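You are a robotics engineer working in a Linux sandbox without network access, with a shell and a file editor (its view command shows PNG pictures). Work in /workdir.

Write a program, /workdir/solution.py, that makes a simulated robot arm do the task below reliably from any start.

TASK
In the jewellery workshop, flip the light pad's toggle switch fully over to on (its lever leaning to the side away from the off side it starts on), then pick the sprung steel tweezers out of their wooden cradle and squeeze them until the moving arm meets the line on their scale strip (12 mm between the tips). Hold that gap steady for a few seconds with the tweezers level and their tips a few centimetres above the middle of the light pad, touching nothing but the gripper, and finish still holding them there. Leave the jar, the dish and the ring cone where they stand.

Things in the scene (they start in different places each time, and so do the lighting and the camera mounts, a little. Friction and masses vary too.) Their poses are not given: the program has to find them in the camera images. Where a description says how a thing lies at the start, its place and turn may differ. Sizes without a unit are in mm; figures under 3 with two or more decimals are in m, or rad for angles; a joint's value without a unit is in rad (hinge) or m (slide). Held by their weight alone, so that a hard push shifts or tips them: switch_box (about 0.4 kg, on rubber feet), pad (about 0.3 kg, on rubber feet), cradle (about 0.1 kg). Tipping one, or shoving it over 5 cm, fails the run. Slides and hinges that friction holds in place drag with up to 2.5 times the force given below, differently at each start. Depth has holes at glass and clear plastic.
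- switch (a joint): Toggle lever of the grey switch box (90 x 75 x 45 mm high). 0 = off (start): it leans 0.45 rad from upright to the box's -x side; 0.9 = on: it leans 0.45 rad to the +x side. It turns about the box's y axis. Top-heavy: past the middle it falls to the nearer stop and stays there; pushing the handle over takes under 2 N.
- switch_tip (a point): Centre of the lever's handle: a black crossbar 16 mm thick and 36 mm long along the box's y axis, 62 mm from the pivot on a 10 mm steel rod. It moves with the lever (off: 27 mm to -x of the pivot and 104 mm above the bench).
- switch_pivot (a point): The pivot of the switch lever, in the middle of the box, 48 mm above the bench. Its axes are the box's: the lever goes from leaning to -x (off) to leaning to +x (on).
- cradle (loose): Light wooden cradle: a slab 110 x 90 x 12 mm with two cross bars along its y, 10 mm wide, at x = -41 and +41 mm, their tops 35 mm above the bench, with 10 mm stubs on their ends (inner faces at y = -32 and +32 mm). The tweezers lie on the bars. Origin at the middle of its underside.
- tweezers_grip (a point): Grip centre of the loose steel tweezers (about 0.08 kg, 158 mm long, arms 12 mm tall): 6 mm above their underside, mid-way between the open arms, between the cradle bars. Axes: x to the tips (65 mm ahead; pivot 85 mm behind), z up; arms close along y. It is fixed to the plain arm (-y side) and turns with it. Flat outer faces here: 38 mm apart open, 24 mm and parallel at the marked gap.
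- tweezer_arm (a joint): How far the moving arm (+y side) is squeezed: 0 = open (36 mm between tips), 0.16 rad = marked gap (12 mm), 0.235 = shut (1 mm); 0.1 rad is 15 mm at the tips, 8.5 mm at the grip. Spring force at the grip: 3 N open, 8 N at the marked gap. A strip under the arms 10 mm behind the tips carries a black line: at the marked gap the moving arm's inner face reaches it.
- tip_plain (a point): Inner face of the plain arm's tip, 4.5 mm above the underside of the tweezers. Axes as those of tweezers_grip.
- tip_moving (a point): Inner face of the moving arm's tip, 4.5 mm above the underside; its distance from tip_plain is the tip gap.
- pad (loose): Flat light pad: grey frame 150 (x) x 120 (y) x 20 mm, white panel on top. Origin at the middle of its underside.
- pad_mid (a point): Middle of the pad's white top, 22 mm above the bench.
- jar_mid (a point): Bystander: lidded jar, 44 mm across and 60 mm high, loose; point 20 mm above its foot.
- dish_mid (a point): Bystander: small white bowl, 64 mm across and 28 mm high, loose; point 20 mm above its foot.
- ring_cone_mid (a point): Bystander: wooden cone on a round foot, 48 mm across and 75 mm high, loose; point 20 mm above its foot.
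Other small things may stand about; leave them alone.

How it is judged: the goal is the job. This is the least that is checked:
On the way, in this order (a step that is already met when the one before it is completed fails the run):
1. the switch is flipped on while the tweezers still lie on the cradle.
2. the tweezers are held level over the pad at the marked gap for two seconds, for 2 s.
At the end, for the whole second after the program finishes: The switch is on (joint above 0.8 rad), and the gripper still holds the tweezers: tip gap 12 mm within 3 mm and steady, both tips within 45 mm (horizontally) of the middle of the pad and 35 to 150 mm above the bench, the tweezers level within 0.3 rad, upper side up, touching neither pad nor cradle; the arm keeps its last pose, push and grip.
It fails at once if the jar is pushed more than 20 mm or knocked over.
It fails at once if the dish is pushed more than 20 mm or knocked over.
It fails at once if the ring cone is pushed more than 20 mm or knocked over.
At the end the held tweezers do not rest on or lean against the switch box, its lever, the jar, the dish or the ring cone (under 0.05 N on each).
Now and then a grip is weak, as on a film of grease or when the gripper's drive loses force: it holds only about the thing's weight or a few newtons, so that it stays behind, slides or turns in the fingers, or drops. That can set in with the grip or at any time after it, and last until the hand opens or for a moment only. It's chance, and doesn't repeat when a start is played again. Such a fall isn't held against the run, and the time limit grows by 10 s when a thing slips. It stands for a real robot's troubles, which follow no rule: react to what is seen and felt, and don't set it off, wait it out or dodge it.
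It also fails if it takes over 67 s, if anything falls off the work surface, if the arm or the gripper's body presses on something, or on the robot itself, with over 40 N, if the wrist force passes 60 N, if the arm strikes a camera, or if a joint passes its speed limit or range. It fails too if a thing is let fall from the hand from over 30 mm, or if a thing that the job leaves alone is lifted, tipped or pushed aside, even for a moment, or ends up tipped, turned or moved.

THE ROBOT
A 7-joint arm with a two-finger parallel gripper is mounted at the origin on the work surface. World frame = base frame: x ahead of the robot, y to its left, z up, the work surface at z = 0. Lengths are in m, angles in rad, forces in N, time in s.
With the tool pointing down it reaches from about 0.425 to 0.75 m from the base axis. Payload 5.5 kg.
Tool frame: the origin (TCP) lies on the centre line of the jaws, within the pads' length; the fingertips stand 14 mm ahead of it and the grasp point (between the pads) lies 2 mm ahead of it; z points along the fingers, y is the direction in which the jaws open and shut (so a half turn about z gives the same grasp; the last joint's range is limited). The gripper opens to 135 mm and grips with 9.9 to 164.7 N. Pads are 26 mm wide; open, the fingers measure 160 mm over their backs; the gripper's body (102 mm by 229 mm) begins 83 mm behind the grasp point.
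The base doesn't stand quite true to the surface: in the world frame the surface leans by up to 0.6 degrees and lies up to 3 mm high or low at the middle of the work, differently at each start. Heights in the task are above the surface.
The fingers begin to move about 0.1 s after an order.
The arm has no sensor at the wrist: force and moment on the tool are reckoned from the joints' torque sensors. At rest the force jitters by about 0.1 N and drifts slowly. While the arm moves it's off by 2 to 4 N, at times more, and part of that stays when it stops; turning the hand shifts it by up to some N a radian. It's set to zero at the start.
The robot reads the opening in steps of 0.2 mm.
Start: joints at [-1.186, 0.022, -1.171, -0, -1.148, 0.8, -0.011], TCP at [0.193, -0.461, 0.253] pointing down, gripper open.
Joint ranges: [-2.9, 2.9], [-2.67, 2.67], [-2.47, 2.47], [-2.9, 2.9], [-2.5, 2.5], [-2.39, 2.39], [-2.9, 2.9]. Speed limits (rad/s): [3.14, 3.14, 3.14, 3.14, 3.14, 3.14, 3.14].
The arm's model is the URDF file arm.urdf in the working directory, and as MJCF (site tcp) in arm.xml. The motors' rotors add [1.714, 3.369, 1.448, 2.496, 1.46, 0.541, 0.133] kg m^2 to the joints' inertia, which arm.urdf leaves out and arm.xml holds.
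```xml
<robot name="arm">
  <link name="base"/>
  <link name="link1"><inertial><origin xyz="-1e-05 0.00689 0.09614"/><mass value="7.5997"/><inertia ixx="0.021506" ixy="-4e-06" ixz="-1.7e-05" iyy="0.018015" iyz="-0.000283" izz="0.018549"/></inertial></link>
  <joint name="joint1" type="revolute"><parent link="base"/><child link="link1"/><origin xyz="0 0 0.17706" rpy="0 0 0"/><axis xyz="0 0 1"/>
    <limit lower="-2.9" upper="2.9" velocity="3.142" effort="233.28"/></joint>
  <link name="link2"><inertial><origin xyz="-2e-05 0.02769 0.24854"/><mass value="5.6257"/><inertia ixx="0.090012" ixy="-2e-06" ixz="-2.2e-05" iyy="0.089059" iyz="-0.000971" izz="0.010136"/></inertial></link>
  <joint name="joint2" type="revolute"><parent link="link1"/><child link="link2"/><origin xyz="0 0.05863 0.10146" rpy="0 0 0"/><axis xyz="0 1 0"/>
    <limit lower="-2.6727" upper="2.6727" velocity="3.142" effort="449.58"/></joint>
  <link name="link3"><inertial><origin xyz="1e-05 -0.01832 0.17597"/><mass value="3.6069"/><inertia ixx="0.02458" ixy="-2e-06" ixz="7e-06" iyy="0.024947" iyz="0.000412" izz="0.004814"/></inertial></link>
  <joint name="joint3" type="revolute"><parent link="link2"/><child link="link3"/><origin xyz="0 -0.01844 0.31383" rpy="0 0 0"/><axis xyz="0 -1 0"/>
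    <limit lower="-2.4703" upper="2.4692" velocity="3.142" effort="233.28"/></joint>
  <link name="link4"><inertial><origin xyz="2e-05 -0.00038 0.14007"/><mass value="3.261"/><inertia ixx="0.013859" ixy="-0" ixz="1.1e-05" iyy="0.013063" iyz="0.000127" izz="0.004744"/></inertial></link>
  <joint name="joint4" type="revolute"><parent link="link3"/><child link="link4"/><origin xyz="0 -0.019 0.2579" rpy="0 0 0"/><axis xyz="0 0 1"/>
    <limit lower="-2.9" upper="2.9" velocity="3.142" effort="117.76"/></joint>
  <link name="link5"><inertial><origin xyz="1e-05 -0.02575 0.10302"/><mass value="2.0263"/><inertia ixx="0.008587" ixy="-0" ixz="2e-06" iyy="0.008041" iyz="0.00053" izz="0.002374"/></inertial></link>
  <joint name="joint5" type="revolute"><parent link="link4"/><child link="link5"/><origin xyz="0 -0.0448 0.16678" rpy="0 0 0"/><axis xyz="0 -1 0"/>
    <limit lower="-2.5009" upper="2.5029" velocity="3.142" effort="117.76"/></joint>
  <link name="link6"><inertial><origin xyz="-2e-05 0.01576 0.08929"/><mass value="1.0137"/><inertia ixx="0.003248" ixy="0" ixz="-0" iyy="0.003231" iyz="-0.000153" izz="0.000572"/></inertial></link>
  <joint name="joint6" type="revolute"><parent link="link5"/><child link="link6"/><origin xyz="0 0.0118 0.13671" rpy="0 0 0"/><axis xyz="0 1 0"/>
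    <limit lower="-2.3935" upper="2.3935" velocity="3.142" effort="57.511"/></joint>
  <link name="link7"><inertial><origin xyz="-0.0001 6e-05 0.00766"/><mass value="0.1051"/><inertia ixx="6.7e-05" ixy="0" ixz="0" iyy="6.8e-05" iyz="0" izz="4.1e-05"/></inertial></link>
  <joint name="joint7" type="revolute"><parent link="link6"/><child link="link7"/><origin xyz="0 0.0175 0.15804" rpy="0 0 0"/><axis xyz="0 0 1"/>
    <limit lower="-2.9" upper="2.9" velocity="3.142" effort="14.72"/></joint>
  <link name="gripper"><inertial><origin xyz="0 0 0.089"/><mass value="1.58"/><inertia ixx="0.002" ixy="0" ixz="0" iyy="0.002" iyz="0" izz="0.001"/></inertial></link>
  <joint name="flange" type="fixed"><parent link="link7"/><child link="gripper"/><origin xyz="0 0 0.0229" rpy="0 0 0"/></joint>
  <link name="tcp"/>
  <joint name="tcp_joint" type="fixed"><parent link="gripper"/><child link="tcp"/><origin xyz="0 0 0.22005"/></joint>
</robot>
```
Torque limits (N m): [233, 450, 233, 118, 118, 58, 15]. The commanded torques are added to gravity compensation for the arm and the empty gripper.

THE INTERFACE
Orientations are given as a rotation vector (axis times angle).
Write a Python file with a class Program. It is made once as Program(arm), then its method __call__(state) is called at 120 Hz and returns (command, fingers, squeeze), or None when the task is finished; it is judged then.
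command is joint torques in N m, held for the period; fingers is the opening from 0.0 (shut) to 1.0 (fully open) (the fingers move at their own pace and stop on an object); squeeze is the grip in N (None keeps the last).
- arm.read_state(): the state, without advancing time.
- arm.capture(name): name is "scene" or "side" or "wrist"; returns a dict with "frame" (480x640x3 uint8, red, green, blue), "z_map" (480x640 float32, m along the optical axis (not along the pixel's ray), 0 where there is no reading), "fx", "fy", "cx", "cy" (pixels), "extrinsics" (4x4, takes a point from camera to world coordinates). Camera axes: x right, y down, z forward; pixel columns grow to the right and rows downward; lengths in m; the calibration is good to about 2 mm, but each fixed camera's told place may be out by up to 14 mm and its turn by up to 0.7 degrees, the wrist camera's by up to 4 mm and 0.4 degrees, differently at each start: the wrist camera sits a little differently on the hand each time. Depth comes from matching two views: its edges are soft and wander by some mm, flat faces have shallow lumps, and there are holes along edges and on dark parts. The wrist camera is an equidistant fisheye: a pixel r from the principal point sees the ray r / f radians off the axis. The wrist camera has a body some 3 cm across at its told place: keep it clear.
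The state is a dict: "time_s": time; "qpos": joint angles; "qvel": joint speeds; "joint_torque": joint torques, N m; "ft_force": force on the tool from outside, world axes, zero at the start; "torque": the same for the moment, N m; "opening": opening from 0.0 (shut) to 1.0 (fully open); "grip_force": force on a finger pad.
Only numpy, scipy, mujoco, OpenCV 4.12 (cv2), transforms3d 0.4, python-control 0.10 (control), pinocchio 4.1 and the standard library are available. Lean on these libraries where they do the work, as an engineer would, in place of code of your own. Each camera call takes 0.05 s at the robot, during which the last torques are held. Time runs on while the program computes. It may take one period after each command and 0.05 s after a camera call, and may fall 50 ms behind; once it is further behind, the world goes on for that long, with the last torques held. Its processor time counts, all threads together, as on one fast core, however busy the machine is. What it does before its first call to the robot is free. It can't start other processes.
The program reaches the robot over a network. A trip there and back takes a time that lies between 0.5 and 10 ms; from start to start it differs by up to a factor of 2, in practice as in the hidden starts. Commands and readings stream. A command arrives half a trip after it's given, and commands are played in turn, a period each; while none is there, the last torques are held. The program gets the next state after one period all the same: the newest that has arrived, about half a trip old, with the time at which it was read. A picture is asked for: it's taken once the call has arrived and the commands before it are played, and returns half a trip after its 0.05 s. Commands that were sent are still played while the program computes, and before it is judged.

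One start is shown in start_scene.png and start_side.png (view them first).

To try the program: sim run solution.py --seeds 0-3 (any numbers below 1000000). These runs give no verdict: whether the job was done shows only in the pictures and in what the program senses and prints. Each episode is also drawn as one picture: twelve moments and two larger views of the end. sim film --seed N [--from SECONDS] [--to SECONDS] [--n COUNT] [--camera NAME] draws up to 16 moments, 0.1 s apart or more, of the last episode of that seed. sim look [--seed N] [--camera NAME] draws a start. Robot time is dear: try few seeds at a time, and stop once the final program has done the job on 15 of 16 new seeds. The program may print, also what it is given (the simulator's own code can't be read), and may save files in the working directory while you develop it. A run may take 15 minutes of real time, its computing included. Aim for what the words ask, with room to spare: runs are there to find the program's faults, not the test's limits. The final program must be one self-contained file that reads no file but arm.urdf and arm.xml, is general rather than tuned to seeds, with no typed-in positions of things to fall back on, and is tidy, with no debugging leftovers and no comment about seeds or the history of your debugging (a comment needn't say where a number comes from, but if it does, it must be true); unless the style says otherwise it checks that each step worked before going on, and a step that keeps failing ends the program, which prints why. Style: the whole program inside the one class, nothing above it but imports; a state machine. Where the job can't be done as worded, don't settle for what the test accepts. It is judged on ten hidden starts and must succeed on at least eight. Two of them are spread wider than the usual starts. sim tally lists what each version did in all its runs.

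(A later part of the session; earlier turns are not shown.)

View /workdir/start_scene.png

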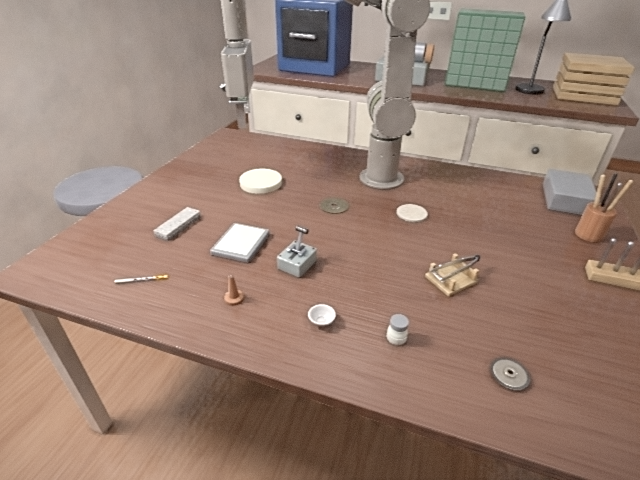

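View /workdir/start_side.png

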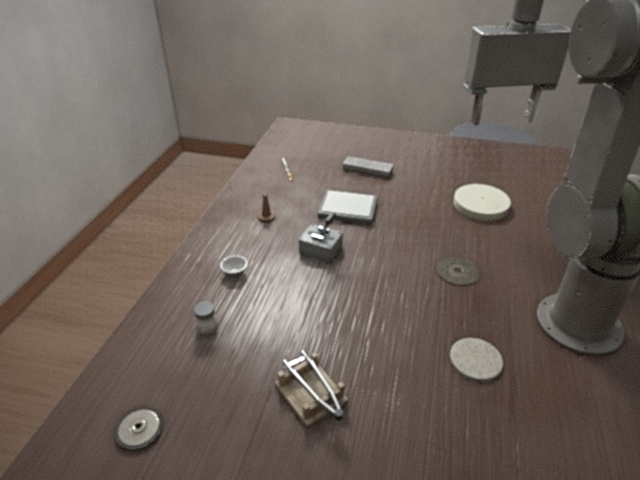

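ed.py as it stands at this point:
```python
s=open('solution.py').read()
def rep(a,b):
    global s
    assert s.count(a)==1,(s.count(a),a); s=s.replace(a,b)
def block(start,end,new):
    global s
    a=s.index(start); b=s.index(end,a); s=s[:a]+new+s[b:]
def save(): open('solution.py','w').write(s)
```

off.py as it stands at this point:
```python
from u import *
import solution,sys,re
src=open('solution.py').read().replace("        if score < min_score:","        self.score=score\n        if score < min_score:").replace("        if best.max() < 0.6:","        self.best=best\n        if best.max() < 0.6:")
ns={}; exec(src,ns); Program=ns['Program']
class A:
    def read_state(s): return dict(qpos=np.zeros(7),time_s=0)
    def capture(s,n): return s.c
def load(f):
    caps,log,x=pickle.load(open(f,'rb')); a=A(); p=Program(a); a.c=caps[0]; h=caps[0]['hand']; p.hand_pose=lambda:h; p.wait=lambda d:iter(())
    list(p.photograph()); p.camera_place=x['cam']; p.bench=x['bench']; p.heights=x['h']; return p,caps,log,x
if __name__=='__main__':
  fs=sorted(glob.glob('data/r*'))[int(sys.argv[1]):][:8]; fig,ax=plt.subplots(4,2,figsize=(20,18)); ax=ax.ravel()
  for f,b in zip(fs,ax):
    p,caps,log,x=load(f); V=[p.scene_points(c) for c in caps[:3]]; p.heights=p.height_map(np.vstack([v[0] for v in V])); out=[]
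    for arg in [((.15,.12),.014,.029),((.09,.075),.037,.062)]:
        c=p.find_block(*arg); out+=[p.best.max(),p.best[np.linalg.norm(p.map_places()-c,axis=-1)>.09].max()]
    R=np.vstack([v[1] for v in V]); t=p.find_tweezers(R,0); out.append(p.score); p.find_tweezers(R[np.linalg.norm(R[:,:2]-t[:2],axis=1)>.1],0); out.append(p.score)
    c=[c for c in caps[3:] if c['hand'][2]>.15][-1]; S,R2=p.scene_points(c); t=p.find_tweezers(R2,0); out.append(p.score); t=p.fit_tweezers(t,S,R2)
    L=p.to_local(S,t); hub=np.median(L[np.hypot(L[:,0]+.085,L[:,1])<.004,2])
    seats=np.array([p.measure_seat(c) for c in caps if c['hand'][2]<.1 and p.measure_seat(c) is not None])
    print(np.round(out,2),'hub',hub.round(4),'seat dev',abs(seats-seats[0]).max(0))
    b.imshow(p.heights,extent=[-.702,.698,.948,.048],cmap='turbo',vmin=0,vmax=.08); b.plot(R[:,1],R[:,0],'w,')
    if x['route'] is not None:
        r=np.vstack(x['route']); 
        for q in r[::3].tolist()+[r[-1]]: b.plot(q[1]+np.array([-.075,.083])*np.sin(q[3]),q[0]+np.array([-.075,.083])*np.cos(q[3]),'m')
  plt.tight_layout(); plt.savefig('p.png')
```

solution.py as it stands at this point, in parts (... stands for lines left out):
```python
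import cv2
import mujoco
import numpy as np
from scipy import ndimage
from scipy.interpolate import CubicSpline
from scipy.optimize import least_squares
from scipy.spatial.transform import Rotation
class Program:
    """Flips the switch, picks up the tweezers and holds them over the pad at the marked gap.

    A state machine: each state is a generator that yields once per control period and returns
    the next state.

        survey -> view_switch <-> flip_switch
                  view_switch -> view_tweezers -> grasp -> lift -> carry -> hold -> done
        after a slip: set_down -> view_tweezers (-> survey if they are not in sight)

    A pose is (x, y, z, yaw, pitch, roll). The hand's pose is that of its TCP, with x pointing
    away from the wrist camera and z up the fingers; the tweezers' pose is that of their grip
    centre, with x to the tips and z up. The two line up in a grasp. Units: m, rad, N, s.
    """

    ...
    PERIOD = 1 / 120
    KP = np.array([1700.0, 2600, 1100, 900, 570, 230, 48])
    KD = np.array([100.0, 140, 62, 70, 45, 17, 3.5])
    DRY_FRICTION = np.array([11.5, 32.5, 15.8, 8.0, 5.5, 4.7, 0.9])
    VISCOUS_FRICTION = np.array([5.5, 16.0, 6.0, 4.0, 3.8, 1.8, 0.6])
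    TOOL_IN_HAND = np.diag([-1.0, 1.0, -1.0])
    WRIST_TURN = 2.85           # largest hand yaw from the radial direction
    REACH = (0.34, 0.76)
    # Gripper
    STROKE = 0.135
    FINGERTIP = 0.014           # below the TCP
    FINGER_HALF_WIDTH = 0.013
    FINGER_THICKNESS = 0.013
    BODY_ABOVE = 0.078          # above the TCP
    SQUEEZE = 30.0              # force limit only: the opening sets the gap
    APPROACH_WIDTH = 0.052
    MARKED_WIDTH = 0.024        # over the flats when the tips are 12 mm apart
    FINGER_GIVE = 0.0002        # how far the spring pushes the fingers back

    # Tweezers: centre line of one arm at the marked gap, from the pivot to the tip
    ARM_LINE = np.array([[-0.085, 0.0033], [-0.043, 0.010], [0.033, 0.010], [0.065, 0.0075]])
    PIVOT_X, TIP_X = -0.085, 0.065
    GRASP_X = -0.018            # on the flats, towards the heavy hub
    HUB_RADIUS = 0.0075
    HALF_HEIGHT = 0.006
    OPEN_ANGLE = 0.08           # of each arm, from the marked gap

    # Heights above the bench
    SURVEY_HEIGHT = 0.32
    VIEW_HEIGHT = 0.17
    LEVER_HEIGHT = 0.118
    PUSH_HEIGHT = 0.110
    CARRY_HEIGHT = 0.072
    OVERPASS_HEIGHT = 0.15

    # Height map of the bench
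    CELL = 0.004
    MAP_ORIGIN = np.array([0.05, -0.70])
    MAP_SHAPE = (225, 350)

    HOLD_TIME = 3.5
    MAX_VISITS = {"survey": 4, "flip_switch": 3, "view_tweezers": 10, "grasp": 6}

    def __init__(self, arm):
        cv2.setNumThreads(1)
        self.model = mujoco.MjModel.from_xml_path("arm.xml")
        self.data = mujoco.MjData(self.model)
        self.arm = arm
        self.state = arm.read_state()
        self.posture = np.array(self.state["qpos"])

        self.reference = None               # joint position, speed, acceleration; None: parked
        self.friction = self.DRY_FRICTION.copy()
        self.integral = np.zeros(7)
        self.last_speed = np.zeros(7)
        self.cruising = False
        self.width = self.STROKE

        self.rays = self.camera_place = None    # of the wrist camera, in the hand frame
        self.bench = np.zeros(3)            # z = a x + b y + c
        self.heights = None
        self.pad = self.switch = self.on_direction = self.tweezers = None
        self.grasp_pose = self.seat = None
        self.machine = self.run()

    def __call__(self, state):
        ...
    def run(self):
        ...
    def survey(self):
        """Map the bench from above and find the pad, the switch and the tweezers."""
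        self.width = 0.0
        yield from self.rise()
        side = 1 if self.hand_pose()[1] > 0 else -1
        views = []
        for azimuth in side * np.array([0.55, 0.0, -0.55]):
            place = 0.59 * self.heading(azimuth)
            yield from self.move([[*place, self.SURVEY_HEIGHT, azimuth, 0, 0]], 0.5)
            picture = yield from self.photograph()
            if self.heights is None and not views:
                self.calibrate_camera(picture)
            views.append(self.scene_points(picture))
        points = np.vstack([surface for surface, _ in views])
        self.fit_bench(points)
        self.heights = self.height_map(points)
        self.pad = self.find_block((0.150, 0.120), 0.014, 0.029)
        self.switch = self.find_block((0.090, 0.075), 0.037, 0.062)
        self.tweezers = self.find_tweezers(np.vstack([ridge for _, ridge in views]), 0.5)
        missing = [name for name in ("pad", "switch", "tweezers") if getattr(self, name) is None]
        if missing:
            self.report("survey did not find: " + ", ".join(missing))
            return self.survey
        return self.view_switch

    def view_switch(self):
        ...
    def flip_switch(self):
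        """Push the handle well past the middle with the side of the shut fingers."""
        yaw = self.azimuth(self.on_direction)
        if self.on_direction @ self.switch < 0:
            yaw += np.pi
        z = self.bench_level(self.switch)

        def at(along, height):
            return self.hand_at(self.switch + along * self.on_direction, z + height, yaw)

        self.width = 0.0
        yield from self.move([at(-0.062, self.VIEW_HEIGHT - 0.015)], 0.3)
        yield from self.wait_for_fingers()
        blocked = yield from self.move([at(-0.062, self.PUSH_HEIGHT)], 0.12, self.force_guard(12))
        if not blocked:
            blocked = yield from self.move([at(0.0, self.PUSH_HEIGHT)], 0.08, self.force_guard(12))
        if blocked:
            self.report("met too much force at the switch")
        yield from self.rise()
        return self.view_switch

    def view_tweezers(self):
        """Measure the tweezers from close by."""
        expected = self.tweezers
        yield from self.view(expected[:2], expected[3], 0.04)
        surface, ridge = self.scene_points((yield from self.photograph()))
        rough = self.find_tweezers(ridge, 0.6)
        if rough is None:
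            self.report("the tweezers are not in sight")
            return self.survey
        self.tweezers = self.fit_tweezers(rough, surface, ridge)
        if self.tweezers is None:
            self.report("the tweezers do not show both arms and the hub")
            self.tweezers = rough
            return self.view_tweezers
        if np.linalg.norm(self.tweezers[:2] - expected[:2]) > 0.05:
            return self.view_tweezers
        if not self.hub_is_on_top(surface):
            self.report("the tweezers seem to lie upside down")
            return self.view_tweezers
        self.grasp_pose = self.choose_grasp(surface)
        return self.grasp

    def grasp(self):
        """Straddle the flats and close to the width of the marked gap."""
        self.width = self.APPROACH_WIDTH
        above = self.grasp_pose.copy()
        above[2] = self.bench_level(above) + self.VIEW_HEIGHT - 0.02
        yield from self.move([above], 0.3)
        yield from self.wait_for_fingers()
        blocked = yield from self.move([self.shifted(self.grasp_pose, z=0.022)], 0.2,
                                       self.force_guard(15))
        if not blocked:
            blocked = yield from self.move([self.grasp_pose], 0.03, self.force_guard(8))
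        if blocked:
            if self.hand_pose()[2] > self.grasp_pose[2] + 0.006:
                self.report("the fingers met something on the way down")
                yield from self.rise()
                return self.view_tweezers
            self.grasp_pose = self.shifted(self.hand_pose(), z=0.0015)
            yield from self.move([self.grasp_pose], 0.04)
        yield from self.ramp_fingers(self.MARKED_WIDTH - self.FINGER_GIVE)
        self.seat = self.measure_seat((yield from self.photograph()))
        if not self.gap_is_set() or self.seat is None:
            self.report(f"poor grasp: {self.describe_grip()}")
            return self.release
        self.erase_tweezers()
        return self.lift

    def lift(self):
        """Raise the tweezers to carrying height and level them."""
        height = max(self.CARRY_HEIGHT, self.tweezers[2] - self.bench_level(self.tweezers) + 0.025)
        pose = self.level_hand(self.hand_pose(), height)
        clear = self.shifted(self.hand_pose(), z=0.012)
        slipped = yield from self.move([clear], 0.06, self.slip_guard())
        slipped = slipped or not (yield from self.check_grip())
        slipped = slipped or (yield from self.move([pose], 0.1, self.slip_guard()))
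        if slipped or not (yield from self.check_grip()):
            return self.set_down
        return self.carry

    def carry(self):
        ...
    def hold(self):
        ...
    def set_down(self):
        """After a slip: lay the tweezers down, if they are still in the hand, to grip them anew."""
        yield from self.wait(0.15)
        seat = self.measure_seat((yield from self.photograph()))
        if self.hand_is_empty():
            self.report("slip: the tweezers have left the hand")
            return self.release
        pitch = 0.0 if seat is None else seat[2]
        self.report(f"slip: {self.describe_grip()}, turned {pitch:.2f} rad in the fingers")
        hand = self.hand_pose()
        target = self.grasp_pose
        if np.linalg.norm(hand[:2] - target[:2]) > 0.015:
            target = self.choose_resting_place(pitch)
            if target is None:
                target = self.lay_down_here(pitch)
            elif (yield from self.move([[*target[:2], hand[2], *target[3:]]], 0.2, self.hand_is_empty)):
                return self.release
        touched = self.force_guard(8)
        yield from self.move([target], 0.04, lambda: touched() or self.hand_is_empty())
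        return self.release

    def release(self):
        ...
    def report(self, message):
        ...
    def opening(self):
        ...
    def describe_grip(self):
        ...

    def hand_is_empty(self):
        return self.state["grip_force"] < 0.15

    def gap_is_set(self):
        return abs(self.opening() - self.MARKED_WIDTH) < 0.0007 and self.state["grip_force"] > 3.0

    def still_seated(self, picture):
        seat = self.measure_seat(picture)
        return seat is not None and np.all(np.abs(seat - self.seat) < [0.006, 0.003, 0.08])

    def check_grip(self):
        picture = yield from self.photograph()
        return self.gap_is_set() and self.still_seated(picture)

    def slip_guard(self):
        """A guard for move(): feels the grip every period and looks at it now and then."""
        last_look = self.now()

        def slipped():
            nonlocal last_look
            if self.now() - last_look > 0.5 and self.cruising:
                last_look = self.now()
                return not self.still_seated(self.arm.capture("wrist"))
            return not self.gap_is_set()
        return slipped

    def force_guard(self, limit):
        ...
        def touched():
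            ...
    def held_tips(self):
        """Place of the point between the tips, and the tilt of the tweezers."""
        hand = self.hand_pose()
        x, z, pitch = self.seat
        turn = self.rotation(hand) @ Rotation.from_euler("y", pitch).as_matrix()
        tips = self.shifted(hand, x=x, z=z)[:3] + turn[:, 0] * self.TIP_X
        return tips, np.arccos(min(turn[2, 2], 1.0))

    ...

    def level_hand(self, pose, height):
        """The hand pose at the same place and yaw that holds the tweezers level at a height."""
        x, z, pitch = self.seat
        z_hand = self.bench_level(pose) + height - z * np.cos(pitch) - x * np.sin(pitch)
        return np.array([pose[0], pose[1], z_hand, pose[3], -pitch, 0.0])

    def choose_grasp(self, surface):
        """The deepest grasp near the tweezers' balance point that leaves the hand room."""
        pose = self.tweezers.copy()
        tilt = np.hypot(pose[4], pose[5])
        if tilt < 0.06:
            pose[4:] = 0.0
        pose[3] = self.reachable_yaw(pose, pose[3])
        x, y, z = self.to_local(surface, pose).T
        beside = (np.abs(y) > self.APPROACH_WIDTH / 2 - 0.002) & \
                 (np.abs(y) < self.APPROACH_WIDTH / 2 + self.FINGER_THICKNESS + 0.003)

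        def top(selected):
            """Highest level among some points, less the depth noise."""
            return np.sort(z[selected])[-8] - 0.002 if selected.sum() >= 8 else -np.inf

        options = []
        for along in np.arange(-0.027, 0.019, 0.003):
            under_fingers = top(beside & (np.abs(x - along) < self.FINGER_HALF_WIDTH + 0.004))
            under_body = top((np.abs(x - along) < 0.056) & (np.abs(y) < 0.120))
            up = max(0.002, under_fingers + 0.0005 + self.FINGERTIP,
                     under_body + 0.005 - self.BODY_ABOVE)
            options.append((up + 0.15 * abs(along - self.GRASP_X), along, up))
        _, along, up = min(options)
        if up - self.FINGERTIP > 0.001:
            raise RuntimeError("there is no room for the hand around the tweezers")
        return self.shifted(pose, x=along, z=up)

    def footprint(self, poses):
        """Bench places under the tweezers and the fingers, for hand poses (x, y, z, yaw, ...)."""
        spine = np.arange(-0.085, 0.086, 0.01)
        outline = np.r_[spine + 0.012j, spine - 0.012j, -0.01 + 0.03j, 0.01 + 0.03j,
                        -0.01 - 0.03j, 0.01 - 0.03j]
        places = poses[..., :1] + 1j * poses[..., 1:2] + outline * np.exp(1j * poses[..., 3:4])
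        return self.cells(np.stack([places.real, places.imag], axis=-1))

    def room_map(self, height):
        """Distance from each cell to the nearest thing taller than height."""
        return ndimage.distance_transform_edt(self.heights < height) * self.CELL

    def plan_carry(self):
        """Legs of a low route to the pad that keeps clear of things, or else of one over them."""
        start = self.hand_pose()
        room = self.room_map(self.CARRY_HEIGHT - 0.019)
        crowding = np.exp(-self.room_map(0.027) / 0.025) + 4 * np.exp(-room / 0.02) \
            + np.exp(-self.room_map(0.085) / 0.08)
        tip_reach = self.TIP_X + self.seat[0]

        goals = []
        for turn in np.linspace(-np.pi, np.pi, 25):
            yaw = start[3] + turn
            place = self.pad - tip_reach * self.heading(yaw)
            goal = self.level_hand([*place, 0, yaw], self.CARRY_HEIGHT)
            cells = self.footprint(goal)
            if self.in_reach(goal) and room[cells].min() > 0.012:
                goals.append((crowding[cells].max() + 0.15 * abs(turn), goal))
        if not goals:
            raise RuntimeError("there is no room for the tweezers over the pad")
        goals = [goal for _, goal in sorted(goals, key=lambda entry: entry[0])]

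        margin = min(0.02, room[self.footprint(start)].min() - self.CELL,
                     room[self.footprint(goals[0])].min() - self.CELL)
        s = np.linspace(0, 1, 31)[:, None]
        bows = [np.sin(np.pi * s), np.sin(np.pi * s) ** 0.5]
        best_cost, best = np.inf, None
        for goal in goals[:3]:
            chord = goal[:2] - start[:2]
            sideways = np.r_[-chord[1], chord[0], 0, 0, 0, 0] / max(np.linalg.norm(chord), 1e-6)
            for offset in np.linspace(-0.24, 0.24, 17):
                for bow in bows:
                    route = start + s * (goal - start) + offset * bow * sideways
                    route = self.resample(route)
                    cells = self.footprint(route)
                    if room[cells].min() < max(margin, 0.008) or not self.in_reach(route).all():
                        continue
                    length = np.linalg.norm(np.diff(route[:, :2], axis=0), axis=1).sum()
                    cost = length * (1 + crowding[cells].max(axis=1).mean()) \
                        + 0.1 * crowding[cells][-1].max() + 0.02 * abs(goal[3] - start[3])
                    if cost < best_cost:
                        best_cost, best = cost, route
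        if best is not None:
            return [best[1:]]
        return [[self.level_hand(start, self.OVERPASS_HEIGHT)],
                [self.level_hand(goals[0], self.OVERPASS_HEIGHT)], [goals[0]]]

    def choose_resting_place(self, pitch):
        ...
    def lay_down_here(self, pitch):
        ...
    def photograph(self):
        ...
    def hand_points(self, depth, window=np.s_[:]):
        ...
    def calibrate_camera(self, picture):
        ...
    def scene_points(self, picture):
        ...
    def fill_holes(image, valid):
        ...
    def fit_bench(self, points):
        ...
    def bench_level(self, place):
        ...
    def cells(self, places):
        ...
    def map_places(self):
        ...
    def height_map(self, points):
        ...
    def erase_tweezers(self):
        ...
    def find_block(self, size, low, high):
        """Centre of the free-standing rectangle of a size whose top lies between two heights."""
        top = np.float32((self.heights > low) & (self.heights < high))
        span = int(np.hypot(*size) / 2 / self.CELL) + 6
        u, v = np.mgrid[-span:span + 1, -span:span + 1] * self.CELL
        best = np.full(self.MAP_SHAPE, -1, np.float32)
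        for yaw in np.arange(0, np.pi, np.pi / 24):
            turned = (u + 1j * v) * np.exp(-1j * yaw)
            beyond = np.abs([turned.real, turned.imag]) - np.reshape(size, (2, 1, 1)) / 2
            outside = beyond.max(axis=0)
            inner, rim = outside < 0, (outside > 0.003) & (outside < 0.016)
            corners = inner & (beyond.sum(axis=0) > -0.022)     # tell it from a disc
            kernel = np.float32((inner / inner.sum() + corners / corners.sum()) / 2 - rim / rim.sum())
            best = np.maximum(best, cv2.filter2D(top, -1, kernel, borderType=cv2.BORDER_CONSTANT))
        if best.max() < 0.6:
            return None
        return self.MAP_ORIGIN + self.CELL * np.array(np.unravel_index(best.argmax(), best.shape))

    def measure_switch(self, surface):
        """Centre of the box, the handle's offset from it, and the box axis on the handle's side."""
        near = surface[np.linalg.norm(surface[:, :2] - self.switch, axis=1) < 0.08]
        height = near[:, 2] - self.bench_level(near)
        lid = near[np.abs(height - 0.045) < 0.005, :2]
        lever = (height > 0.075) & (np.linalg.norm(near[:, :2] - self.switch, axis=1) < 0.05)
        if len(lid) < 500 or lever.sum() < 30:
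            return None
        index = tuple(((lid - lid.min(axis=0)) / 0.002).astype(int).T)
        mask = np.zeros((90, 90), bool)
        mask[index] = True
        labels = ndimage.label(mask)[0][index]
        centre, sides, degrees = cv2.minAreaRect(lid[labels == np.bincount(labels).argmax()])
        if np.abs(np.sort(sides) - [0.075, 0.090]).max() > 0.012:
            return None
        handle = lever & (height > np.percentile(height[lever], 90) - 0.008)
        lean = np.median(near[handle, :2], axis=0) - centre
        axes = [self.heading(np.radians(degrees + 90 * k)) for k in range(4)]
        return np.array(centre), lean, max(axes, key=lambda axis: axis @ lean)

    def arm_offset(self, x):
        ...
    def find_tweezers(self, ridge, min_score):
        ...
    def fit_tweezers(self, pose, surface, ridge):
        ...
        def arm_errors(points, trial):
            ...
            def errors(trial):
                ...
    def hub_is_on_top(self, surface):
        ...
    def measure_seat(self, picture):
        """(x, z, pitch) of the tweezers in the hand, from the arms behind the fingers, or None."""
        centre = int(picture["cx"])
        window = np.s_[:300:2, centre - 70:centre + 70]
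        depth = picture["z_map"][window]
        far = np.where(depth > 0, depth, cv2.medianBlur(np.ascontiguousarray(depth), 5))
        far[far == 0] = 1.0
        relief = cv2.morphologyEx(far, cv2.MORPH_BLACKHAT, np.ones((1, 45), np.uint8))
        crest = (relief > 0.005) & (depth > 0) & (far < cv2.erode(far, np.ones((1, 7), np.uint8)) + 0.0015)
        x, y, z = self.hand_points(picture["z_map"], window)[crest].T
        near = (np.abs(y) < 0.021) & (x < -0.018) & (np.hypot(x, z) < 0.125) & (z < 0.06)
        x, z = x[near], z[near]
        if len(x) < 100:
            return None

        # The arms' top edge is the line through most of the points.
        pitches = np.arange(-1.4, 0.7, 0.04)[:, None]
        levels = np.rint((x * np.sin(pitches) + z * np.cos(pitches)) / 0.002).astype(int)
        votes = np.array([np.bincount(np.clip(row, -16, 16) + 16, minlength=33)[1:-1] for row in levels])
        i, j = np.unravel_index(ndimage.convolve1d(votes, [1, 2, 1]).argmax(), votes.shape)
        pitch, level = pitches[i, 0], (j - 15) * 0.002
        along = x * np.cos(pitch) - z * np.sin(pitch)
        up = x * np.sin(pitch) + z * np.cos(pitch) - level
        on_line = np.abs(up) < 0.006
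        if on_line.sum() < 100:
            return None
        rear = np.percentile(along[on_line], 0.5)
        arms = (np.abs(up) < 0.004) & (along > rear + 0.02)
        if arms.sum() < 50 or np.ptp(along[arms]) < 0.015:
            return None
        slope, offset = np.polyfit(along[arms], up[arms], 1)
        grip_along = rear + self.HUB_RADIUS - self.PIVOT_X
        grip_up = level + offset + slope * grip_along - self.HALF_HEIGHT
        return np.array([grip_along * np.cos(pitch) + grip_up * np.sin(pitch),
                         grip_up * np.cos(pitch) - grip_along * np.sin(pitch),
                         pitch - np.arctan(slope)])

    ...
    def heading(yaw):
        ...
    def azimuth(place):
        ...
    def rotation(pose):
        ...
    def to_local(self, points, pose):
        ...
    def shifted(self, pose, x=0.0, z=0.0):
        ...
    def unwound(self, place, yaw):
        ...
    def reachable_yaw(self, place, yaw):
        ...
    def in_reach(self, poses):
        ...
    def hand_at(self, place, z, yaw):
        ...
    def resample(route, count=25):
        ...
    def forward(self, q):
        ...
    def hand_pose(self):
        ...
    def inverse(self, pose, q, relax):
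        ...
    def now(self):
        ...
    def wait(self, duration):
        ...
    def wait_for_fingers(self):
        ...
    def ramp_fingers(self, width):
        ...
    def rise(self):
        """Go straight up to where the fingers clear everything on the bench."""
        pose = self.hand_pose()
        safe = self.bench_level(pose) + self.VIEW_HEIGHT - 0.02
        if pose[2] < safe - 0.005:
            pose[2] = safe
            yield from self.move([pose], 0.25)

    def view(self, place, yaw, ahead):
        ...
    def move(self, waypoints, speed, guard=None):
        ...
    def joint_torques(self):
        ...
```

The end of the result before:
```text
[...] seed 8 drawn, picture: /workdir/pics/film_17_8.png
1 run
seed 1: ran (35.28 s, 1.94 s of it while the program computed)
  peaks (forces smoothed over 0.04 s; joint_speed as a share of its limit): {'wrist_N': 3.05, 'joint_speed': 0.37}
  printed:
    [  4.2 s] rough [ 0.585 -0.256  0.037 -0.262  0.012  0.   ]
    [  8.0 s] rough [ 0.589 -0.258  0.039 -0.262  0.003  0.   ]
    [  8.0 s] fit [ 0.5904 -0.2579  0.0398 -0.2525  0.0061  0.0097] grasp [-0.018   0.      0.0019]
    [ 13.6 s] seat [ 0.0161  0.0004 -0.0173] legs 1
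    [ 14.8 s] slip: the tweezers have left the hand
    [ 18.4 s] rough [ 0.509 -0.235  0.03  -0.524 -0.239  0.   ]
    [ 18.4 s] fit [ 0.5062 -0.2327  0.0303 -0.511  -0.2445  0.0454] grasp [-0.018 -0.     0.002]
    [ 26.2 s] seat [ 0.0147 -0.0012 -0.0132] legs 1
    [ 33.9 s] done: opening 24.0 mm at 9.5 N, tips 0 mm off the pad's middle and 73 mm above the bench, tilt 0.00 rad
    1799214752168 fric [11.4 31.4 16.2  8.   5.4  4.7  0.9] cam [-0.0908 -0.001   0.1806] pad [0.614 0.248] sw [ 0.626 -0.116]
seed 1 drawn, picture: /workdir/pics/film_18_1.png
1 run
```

```bash
cd /workdir; python - <<'E'
from off import *
p,caps,log,x=load('data/r1799214635531.pk'); c=[c for c in caps if c['hand'][2]>.12][-1]
S,R=p.scene_points(c); t=p.find_tweezers(R,0); print(p.score); t=p.fit_tweezers(t,S,R); print(t); L=p.to_local(S,t); L=L[(abs(L[:,0])<.12)&(abs(L[:,1])<.08)]
f,a=plt.subplots(1,2,figsize=(18,7)); a[0].imshow(c['frame']); plt.colorbar(a[1].scatter(L[:,0],L[:,1],c=L[:,2],s=4,cmap='turbo',vmin=-.02,vmax=.012)); a[1].set_aspect(1);plt.tight_layout(); plt.savefig('p.png')
E
sim film --seed 7 --from 18 --to 30 --n 12 --camera wrist
```

View /workdir/p.png

View /workdir/pics/film_16_7.png

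```text
0.9729311
[ 0.6398  0.0257  0.0195 -0.0942 -0.0775 -0.4686]
picture: /workdir/pics/part_2_7.png
```

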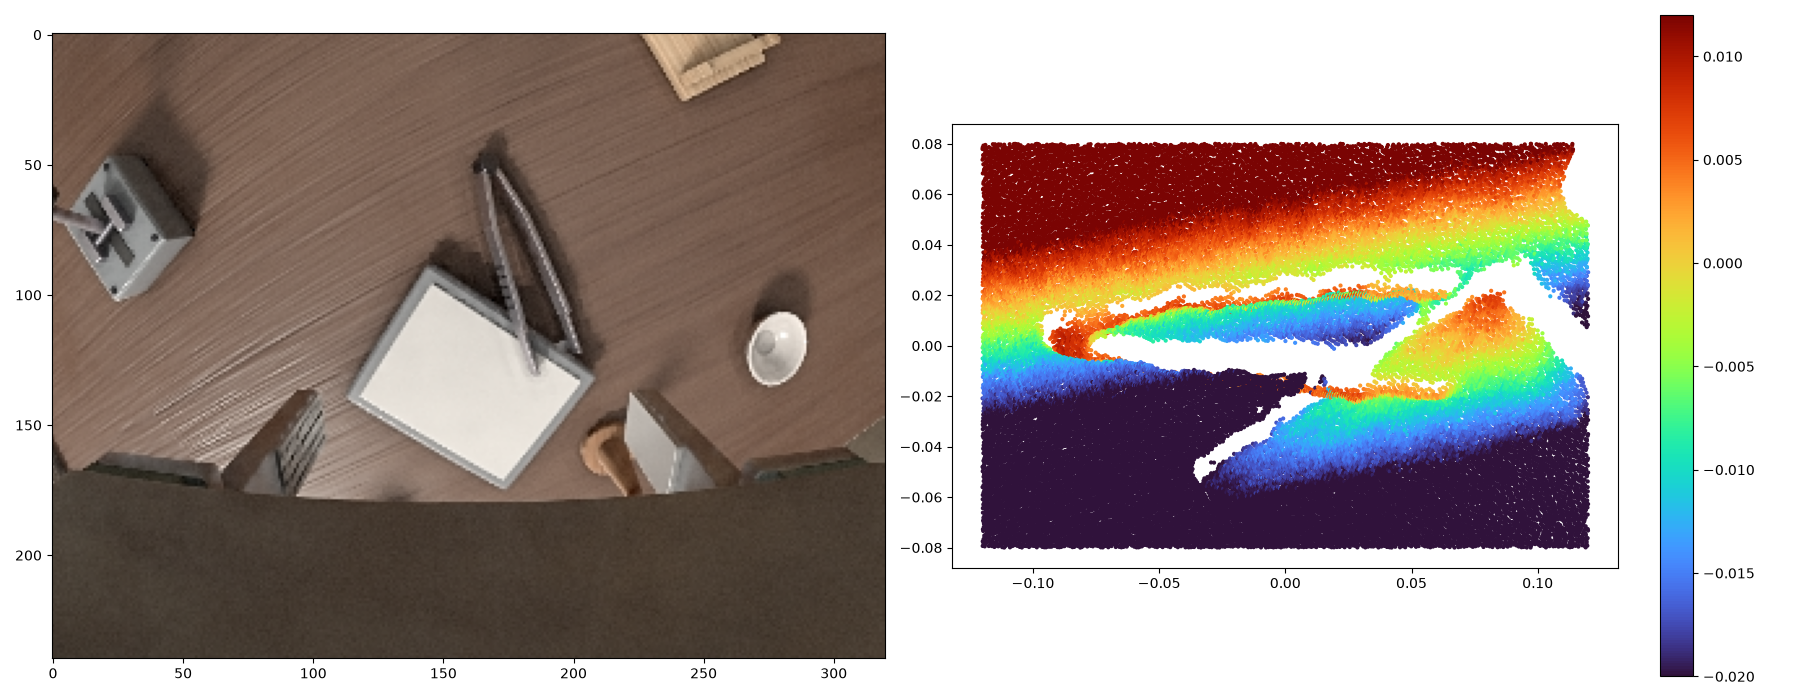

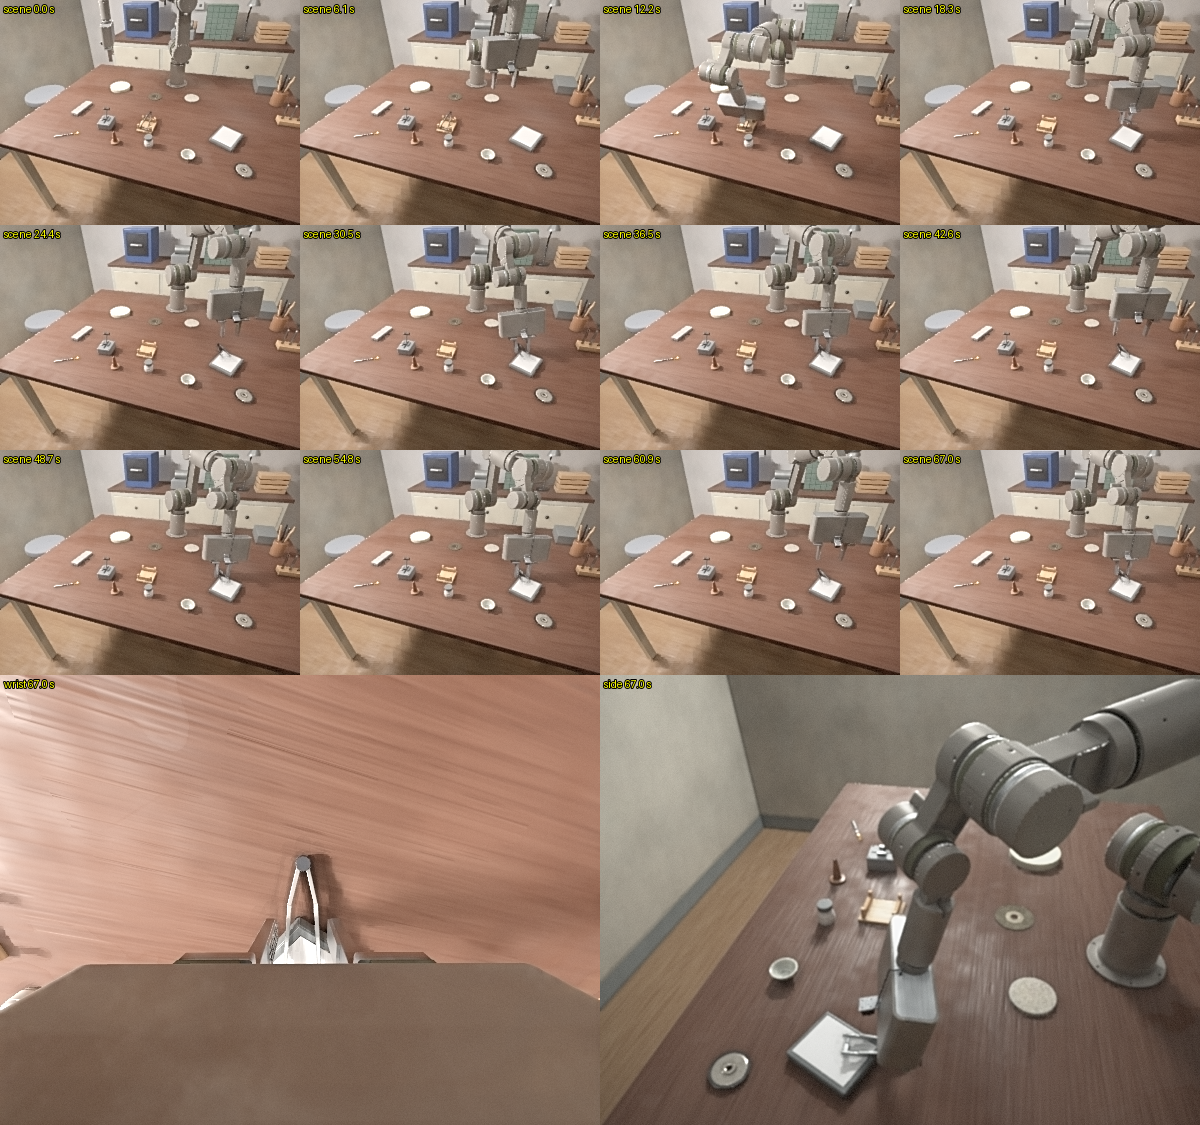

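```bash
cd /workdir; python - <<'E'
from ed import *
rep("APPROACH_WIDTH = 0.052","APPROACH_WIDTH = 0.048")
block("    def choose_grasp(","    def footprint",'''    def choose_grasp(self, surface):
        """A deep grasp near the tweezers' balance point that leaves the hand room."""
        pose = self.tweezers.copy()
        if np.hypot(pose[4], pose[5]) < 0.06:
            pose[4:] = 0.0
        pose[3] = self.reachable_yaw(pose, pose[3])
        x, y, _ = self.to_local(surface, self.tweezers).T
        others = surface[(np.abs(np.abs(y) - self.arm_offset(x)) > 0.005) & (np.hypot(x, y) < 0.2)]

        def top(levels):
            """Highest of some levels, less the depth noise."""
            return np.partition(levels, -8)[-8] - 0.0015 if len(levels) >= 8 else -np.inf

        options = []
        for unroll in pose[5] * np.array([0.0, 0.25, 0.5]):
            turned = pose - [0, 0, 0, 0, 0, unroll]
            x, y, z = self.to_local(others, turned).T
            outer = (np.abs(y) > self.APPROACH_WIDTH / 2) \\
                & (np.abs(y) < self.APPROACH_WIDTH / 2 + self.FINGER_THICKNESS + 0.002)
            inner = np.abs(y) <= self.APPROACH_WIDTH / 2
            for along in np.arange(-0.027, 0.010, 0.003):
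                swept = np.abs(x - along) < self.FINGER_HALF_WIDTH + 0.004
                body = (np.abs(x - along) < 0.056) & (np.abs(y) < 0.120)
                tips = max(-0.012, top(z[swept & outer]),
                           min(top(z[swept & inner]) + 0.002, 0.001 - self.HALF_HEIGHT),
                           top(z[body]) + 0.005 - self.BODY_ABOVE - self.FINGERTIP)
                overlap = self.HALF_HEIGHT - self.arm_offset(along) * abs(unroll) - tips
                if overlap > 0.0035:
                    cost = 0.15 * abs(along - self.GRASP_X) + 0.03 * abs(unroll) - overlap
                    options.append((cost, self.shifted(turned, x=along, z=tips + self.FINGERTIP)))
        if not options:
            raise RuntimeError("there is no room for the hand around the tweezers")
        return min(options, key=lambda option: option[0])[1]

''')
block("    def grasp(self)","    def lift(",'''    def approach(self):
        """Come down until the fingertips are just above the tweezers."""
        self.width = self.APPROACH_WIDTH
        near = self.shifted(self.grasp_pose, z=0.022)
        above = near.copy()
        above[2] = max(near[2], self.bench_level(above) + self.SAFE_HEIGHT)
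        yield from self.move([above], 0.3)
        yield from self.wait_for_fingers()
        if (yield from self.move([near], 0.2, self.force_guard(15))):
            self.report("the hand met something on the way down")
            return self.release
        return self.grasp

    def grasp(self):
        """Straddle the flats and close to the width of the marked gap."""
        if (yield from self.move([self.grasp_pose], 0.03, self.force_guard(8))):
            if self.hand_pose()[2] > self.grasp_pose[2] + 0.006:
                self.report("the fingers met something on the way down")
                return self.release
            self.grasp_pose = self.shifted(self.hand_pose(), z=0.0015)
            yield from self.move([self.grasp_pose], 0.03)
        yield from self.ramp_fingers(self.MARKED_WIDTH - self.FINGER_GIVE)
        self.seat = self.measure_seat((yield from self.photograph()))
        if self.gap_is_set() and self.seat is not None:
            self.erase_tweezers()
            return self.lift
        self.report(f"poor grasp: {self.describe_grip()}")
        jammed = self.state["grip_force"] > 0.6 * self.SQUEEZE
        missed = self.hand_is_empty() and self.seat is not None
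        if not (jammed or missed):
            return self.release
        yield from self.ramp_fingers(self.APPROACH_WIDTH)
        self.grasp_pose = self.shifted(self.grasp_pose, z=0.003 if jammed else -0.003)
        return self.grasp

''')
rep("self.choose_grasp(surface)\n        return self.grasp","self.choose_grasp(surface)\n        return self.approach")
rep("view_tweezers -> grasp -> lift","view_tweezers -> approach -> grasp -> lift")
rep("after a slip: set_down -> view_tweezers","after a slip: set_down -> release -> view_tweezers")
rep("    LEVER_HEIGHT =","    SAFE_HEIGHT = 0.15\n    LEVER_HEIGHT =")
rep("self.bench_level(pose) + self.VIEW_HEIGHT - 0.02","self.bench_level(pose) + self.SAFE_HEIGHT")
rep("self.VIEW_HEIGHT - 0.015","self.SAFE_HEIGHT")
rep('"grasp": 6}','"grasp": 8}')
# roll in the seat
rep('"""(x, z, pitch) of','"""(x, z, pitch, roll) of')
rep("x, z = x[near], z[near]","x, y, z = x[near], y[near], z[near]")
rep("        slope, offset = np.polyfit(along[arms], up[arms], 1)\n","        design = np.c_[along, y, np.ones_like(y)]\n        slope, roll, offset = np.linalg.lstsq(design[arms], up[arms], rcond=None)[0]\n")
rep("pitch - np.arctan(slope)])","pitch - np.arctan(slope), roll])")
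s2=None
import ed
ed.s=ed.s.replace("x, z, pitch = self.seat\n","x, z, pitch = self.seat[:3]\n")
rep("np.abs(seat - self.seat) < [0.006, 0.003, 0.08])","np.abs(seat - self.seat)[:3] < [0.006, 0.003, 0.08])")
# pad yaw
rep("        self.pad = self.find_block((0.150, 0.120), 0.014, 0.029)\n        self.switch = self.find_block((0.090, 0.075), 0.037, 0.062)\n",
    "        self.pad, self.pad_yaw = self.find_block((0.150, 0.120), 0.014, 0.029)\n        self.switch, _ = self.find_block((0.090, 0.075), 0.037, 0.062)\n")
rep("self.pad = self.switch = self.on","self.pad = self.pad_yaw = self.switch = self.on")
rep('''"""Centre of the free-standing rectangle of a size whose top lies between two heights."""''','''"""Centre and yaw of a free-standing rectangle whose top lies between two heights."""''')
rep("        best = np.full(self.MAP_SHAPE, -1, np.float32)\n","        best_score, best = 0.62, (None, None)\n")
block("            best = np.maximum(best","    def measure_switch",'''            score = cv2.filter2D(top, -1, kernel, borderType=cv2.BORDER_CONSTANT)
            if score.max() > best_score:
                cell = np.array(np.unravel_index(score.argmax(), score.shape))
                best_score, best = score.max(), (self.MAP_ORIGIN + self.CELL * cell, yaw)
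        return best

''')
block("        goals = []\n","        if not goals",'''        # Square to an edge of the pad, dropped tweezers land where they are easy to pick up.
        goals = []
        for step in range(24):
            yaw = self.unwound(self.pad, self.pad_yaw + step * np.pi / 12)
            place = self.pad - tip_reach * self.heading(yaw)
            goal = self.level_hand([*place, 0, yaw], self.CARRY_HEIGHT)
            cells = self.footprint(goal)
            if self.in_reach(goal) and room[cells].min() > 0.012:
                cost = crowding[cells].max() + 0.2 * abs(yaw - start[3]) + 0.4 * (step % 6 > 0)
                goals.append((cost, goal))
''')
rep("        goals = [goal for _, goal in sorted(goals, key=lambda entry: entry[0])]\n","        goals.sort(key=lambda entry: entry[0])\n        first_choice = goals[0][1]\n")
rep("room[self.footprint(goals[0])]","room[self.footprint(first_choice)]")
rep("for goal in goals[:3]:","for goal_cost, goal in goals[:3]:")
rep(''' \\
                        + 0.1 * crowding[cells][-1].max() + 0.02 * abs(goal[3] - start[3])''',''' + 0.5 * goal_cost''')
rep("[self.level_hand(goals[0], self.OVERPASS_HEIGHT)], [goals[0]]]","[self.level_hand(first_choice, self.OVERPASS_HEIGHT)], [first_choice]]")
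save()
E
python - <<'E'
import re
o=open('off.py').read().replace('.replace("        if best.max() < 0.6:","        self.best=best\\n        if best.max() < 0.6:")','')
open('off.py','w').write(o)
from off import *
for f in sorted(glob.glob('data/r*')):
    p,caps,log,x=load(f)
    se=[p.measure_seat(c) for c in caps if c['hand'][2]<.1]; r=np.array([s[3] for s in se if s is not None]); 
    g=[]
    for c in caps[3:]:
        if c['hand'][2]>.15:
            S,R=p.scene_points(c); t=p.find_tweezers(R,.6)
            if t is None: continue
            p.tweezers=p.fit_tweezers(t,S,R)
            if p.tweezers is None or np.linalg.norm(c['hand'][:2]-t[:2])>.1: continue
            try: G=p.choose_grasp(S); g.append(np.r_[p.to_local(G[:3],p.tweezers)[[0,2]]*1000,p.tweezers[4:],G[5]].round(2).tolist())
            except RuntimeError: g.append('none')
    print(f[-9:-3],'roll',r.mean().round(3),r.std().round(3),abs(r).max().round(3),g[:3])
E
```

```text
203931 roll -0.004 0.008 0.022 [[-18.02, 1.84, 0.01, -0.0, 0.0]]
247619 roll -0.002 0.007 0.017 [[-17.96, 2.33, -0.02, 0.01, 0.0]]
247698 roll 0.012 0.007 0.021 [[-17.98, 2.15, -0.01, -0.0, 0.0]]
247703 roll 0.007 0.009 0.025 [[-17.99, 2.07, -0.0, 0.02, 0.0]]
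247712 roll -0.004 0.009 0.018 [[-18.02, 1.78, 0.01, 0.02, 0.0]]
279103 roll -0.005 0.007 0.018 [[-18.0, 1.97, 0.0, 0.01, 0.0]]
280516 roll -0.013 0.008 0.024 [[-17.97, 2.27, -0.01, 0.01, 0.0]]
325906 roll -0.017 0.003 0.021 [[-17.97, 2.27, -0.01, -0.0, 0.0]]
528298 roll -0.007 0.009 0.022 [[-18.01, 1.94, 0.0, 0.01, 0.0], [-17.97, 9.79, -0.0, 0.03, 0.0]]
557051 roll -0.006 0.01 0.022 [[-17.99, 2.12, -0.01, 0.02, 0.0], [-17.87, 9.84, -0.01, 0.0, 0.0]]
635521 roll -0.012 0.016 0.041 [[-18.01, 1.95, 0.0, 0.02, 0.0], [-24.0, 4.2, -0.15, 0.16, 0.16]]
635531 roll -0.015 0.025 0.063 [[-18.0, 1.96, 0.0, 0.02, 0.0], [-9.0, 16.4, -0.08, -0.47, -0.47]]
724611 roll -0.008 0.006 0.014 [[-17.98, 2.14, -0.01, -0.01, 0.0], [-17.99, 2.06, -0.0, -0.02, 0.0]]
752168 roll 0.017 0.019 0.035 [[-18.01, 1.89, 0.01, 0.01, 0.0], [-18.0, 2.0, -0.24, 0.05, 0.05]]
```

```bash
cd /workdir; python - <<'E'
from ed import *
block("    def still_seated","    def slip_guard",'''    def still_seated(self, picture, max_roll=np.inf):
        """The tweezers sit as they were grasped. Rolled between the pads, their gap would be off."""
        seat = self.measure_seat(picture)
        return seat is not None and abs(seat[3]) < max_roll \\
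            and np.all(np.abs(seat - self.seat)[:3] < [0.006, 0.003, 0.08])

    def check_grip(self):
        picture = yield from self.photograph()
        return self.gap_is_set() and self.still_seated(picture, max_roll=0.08)

''')
rep("        slipped = slipped or not (yield from self.check_grip())\n","        slipped = slipped or not self.still_seated((yield from self.photograph()))\n")
block("        target = self.grasp_pose\n","        touched = self.force",'''        unmoved = np.linalg.norm(hand[:2] - self.grasp_pose[:2]) < 0.015
        lay_flat = unmoved and np.abs(self.grasp_pose[4:]).max() < 0.06
        target = None if lay_flat else self.choose_resting_place(pitch)
        if target is None:
            target = self.grasp_pose if unmoved else self.lay_down_here(pitch)
        elif (yield from self.move([[*target[:2], hand[2], *target[3:]]], 0.2, self.hand_is_empty)):
            return self.release
''')
import ed
ed.s=ed.s.replace("lay_flat","came_from_flat")
save()
E
cat >> turn.py <<'E'
E
cat > roll.py <<'E'

_B5=Program
class Program(_B5):
    n=0
    def choose_grasp(s,S):
        g=_B5.choose_grasp(s,S)
        if s.n==0: g[5]+=.2; g=s.shifted(g,z=.004)
        s.n+=1; return g
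    def still_seated(s,p,max_roll=np.inf):
        if s.now()<15: s.report(f'{s.measure_seat(p)} {s.describe_grip()}')
        return _B5.still_seated(s,p,max_roll)
E
. ./mk.sh; mk a hold 0.5 41 0.3
(cat solution.py hook.py fault.py turn.py; echo "WHEN,TURN='no',0.5") > f_t.py
(cat solution.py hook.py fault.py roll.py; echo "WHEN='no'") > f_r.py
sim run f_a.py --seeds 6,9 | grep -v rough; sim run f_t.py --seeds 7| grep -v rough; sim run f_r.py --seeds 10| grep -v rough
```

```text
seed 6: ran (31.79 s, 1.91 s of it while the program computed)
  peaks (forces smoothed over 0.04 s; joint_speed as a share of its limit): {'wrist_N': 2.99, 'joint_speed': 0.29}
  printed:
    [  6.8 s] fit [0.5128 0.2387 0.0441 0.06   0.0056 0.0118] grasp [-0.018   0.      0.0019]
    [ 12.5 s] seat [ 0.0158  0.0004 -0.0018 -0.0031] legs 1
    [ 15.3 s] slip: the tweezers have left the hand
    [ 18.8 s] fit [ 0.6589  0.0151  0.0269 -1.0519 -0.2022  0.004 ] grasp [-0.018 -0.     0.002]
    [ 26.3 s] seat [ 0.0156 -0.0015  0.0133 -0.0156] legs 1
    [ 30.4 s] done: opening 24.0 mm at 9.2 N, tips 0 mm off the pad's middle and 72 mm above the bench, tilt 0.00 rad
    1799214881717 fric [11.2 32.3 16.2  8.6  5.2  4.7  0.9] cam [-0.0896 -0.0049  0.1806] pad [ 0.694 -0.044] sw [ 0.45  -0.228]
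seed 9: ran (32.64 s, 1.93 s of it while the program computed)
  peaks (forces smoothed over 0.04 s; joint_speed as a share of its limit): {'wrist_N': 2.97, 'joint_speed': 0.29}
  printed:
    [  7.1 s] fit [ 0.6266 -0.0666  0.0404  0.6239  0.0101 -0.0078] grasp [-0.018  -0.      0.0018]
    [ 12.9 s] seat [ 0.0165 -0.0005 -0.0083 -0.0142] legs 1
    [ 17.0 s] slip: the tweezers have left the hand
    [ 20.6 s] fit [ 0.452   0.3219  0.0239  1.1701 -0.1922  0.0144] grasp [-0.018  0.     0.002]
    [ 27.1 s] seat [ 0.0159 -0.0018  0.0006 -0.012 ] legs 1
    [ 31.3 s] done: opening 24.0 mm at 9.3 N, tips 0 mm off the pad's middle and 73 mm above the bench, tilt 0.00 rad
    1799214881814 fric [11.5 30.7 16.1  8.4  5.2  4.7  0.9] cam [-0.0889 -0.0053  0.1806] pad [0.478 0.384] sw [ 0.566 -0.336]
seed 6 drawn, picture: /workdir/pics/film_20_6.png
seed 9 drawn, picture: /workdir/pics/film_20_9.png
2 run
seed 7: ran (35.74 s, 2.12 s of it while the program computed)
  peaks (forces smoothed over 0.04 s; joint_speed as a share of its limit): {'wrist_N': 4.71, 'joint_speed': 0.39}
  printed:
    [  7.5 s] fit [ 0.6032 -0.0604  0.0397  0.0532 -0.0059  0.0212] grasp [-0.018   0.      0.0021]
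    [ 14.3 s] seat [ 0.0132  0.0091 -0.5175  0.0192] legs 1
    [ 18.2 s] slip: opening 24.0 mm at 9.3 N, turned -0.51 rad in the fingers
    [ 23.4 s] fit [ 0.5637  0.3305  0.0319  1.1808 -0.2772  0.0041] grasp [-0.018 -0.     0.009]
    [ 30.3 s] seat [ 0.0148 -0.0091  0.032  -0.0453] legs 1
    [ 34.4 s] done: opening 24.0 mm at 9.4 N, tips 0 mm off the pad's middle and 71 mm above the bench, tilt 0.00 rad
    1799214917298 fric [11.3 32.3 15.8  8.7  5.2  4.7  0.9] cam [-0.0899 -0.0028  0.1806] pad [0.586 0.38 ] sw [ 0.658 -0.292]
seed 7 drawn, picture: /workdir/pics/film_21_7.png
1 run
seed 10: ran (34.88 s, 1.81 s of it while the program computed)
  peaks (forces smoothed over 0.04 s; joint_speed as a share of its limit): {'wrist_N': 14.51, 'joint_speed': 0.54}
  printed:
    [  6.8 s] fit [ 0.5126  0.0163  0.0397  0.637   0.008  -0.001 ] grasp [-0.018  -0.      0.0019]
    [ 12.3 s] [ 0.01703734 -0.0043755  -0.00032817 -0.26131508] opening 24.1 mm at 11.7 N
    [ 13.3 s] [ 0.01686848 -0.00446221  0.00077103 -0.2617132 ] opening 24.1 mm at 11.7 N
    [ 13.6 s] slip: opening 24.1 mm at 11.7 N, turned 0.01 rad in the fingers
    [ 21.2 s] fit [ 0.475   0.1151  0.0065  0.638  -0.0022  0.0178] grasp [-0.018   0.0002  0.0097]
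    [ 27.9 s] seat [ 0.0157 -0.0093 -0.0028 -0.0034] legs 1
    [ 33.5 s] done: opening 24.0 mm at 9.4 N, tips 0 mm off the pad's middle and 73 mm above the bench, tilt 0.00 rad
    1799214955605 fric [11.5 31.7 16.2  8.7  5.4  4.7  0.9] cam [-0.0916 -0.0013  0.1806] pad [0.642 0.228] sw [ 0.454 -0.348]
seed 10 drawn, picture: /workdir/pics/film_22_10.png
1 run
```

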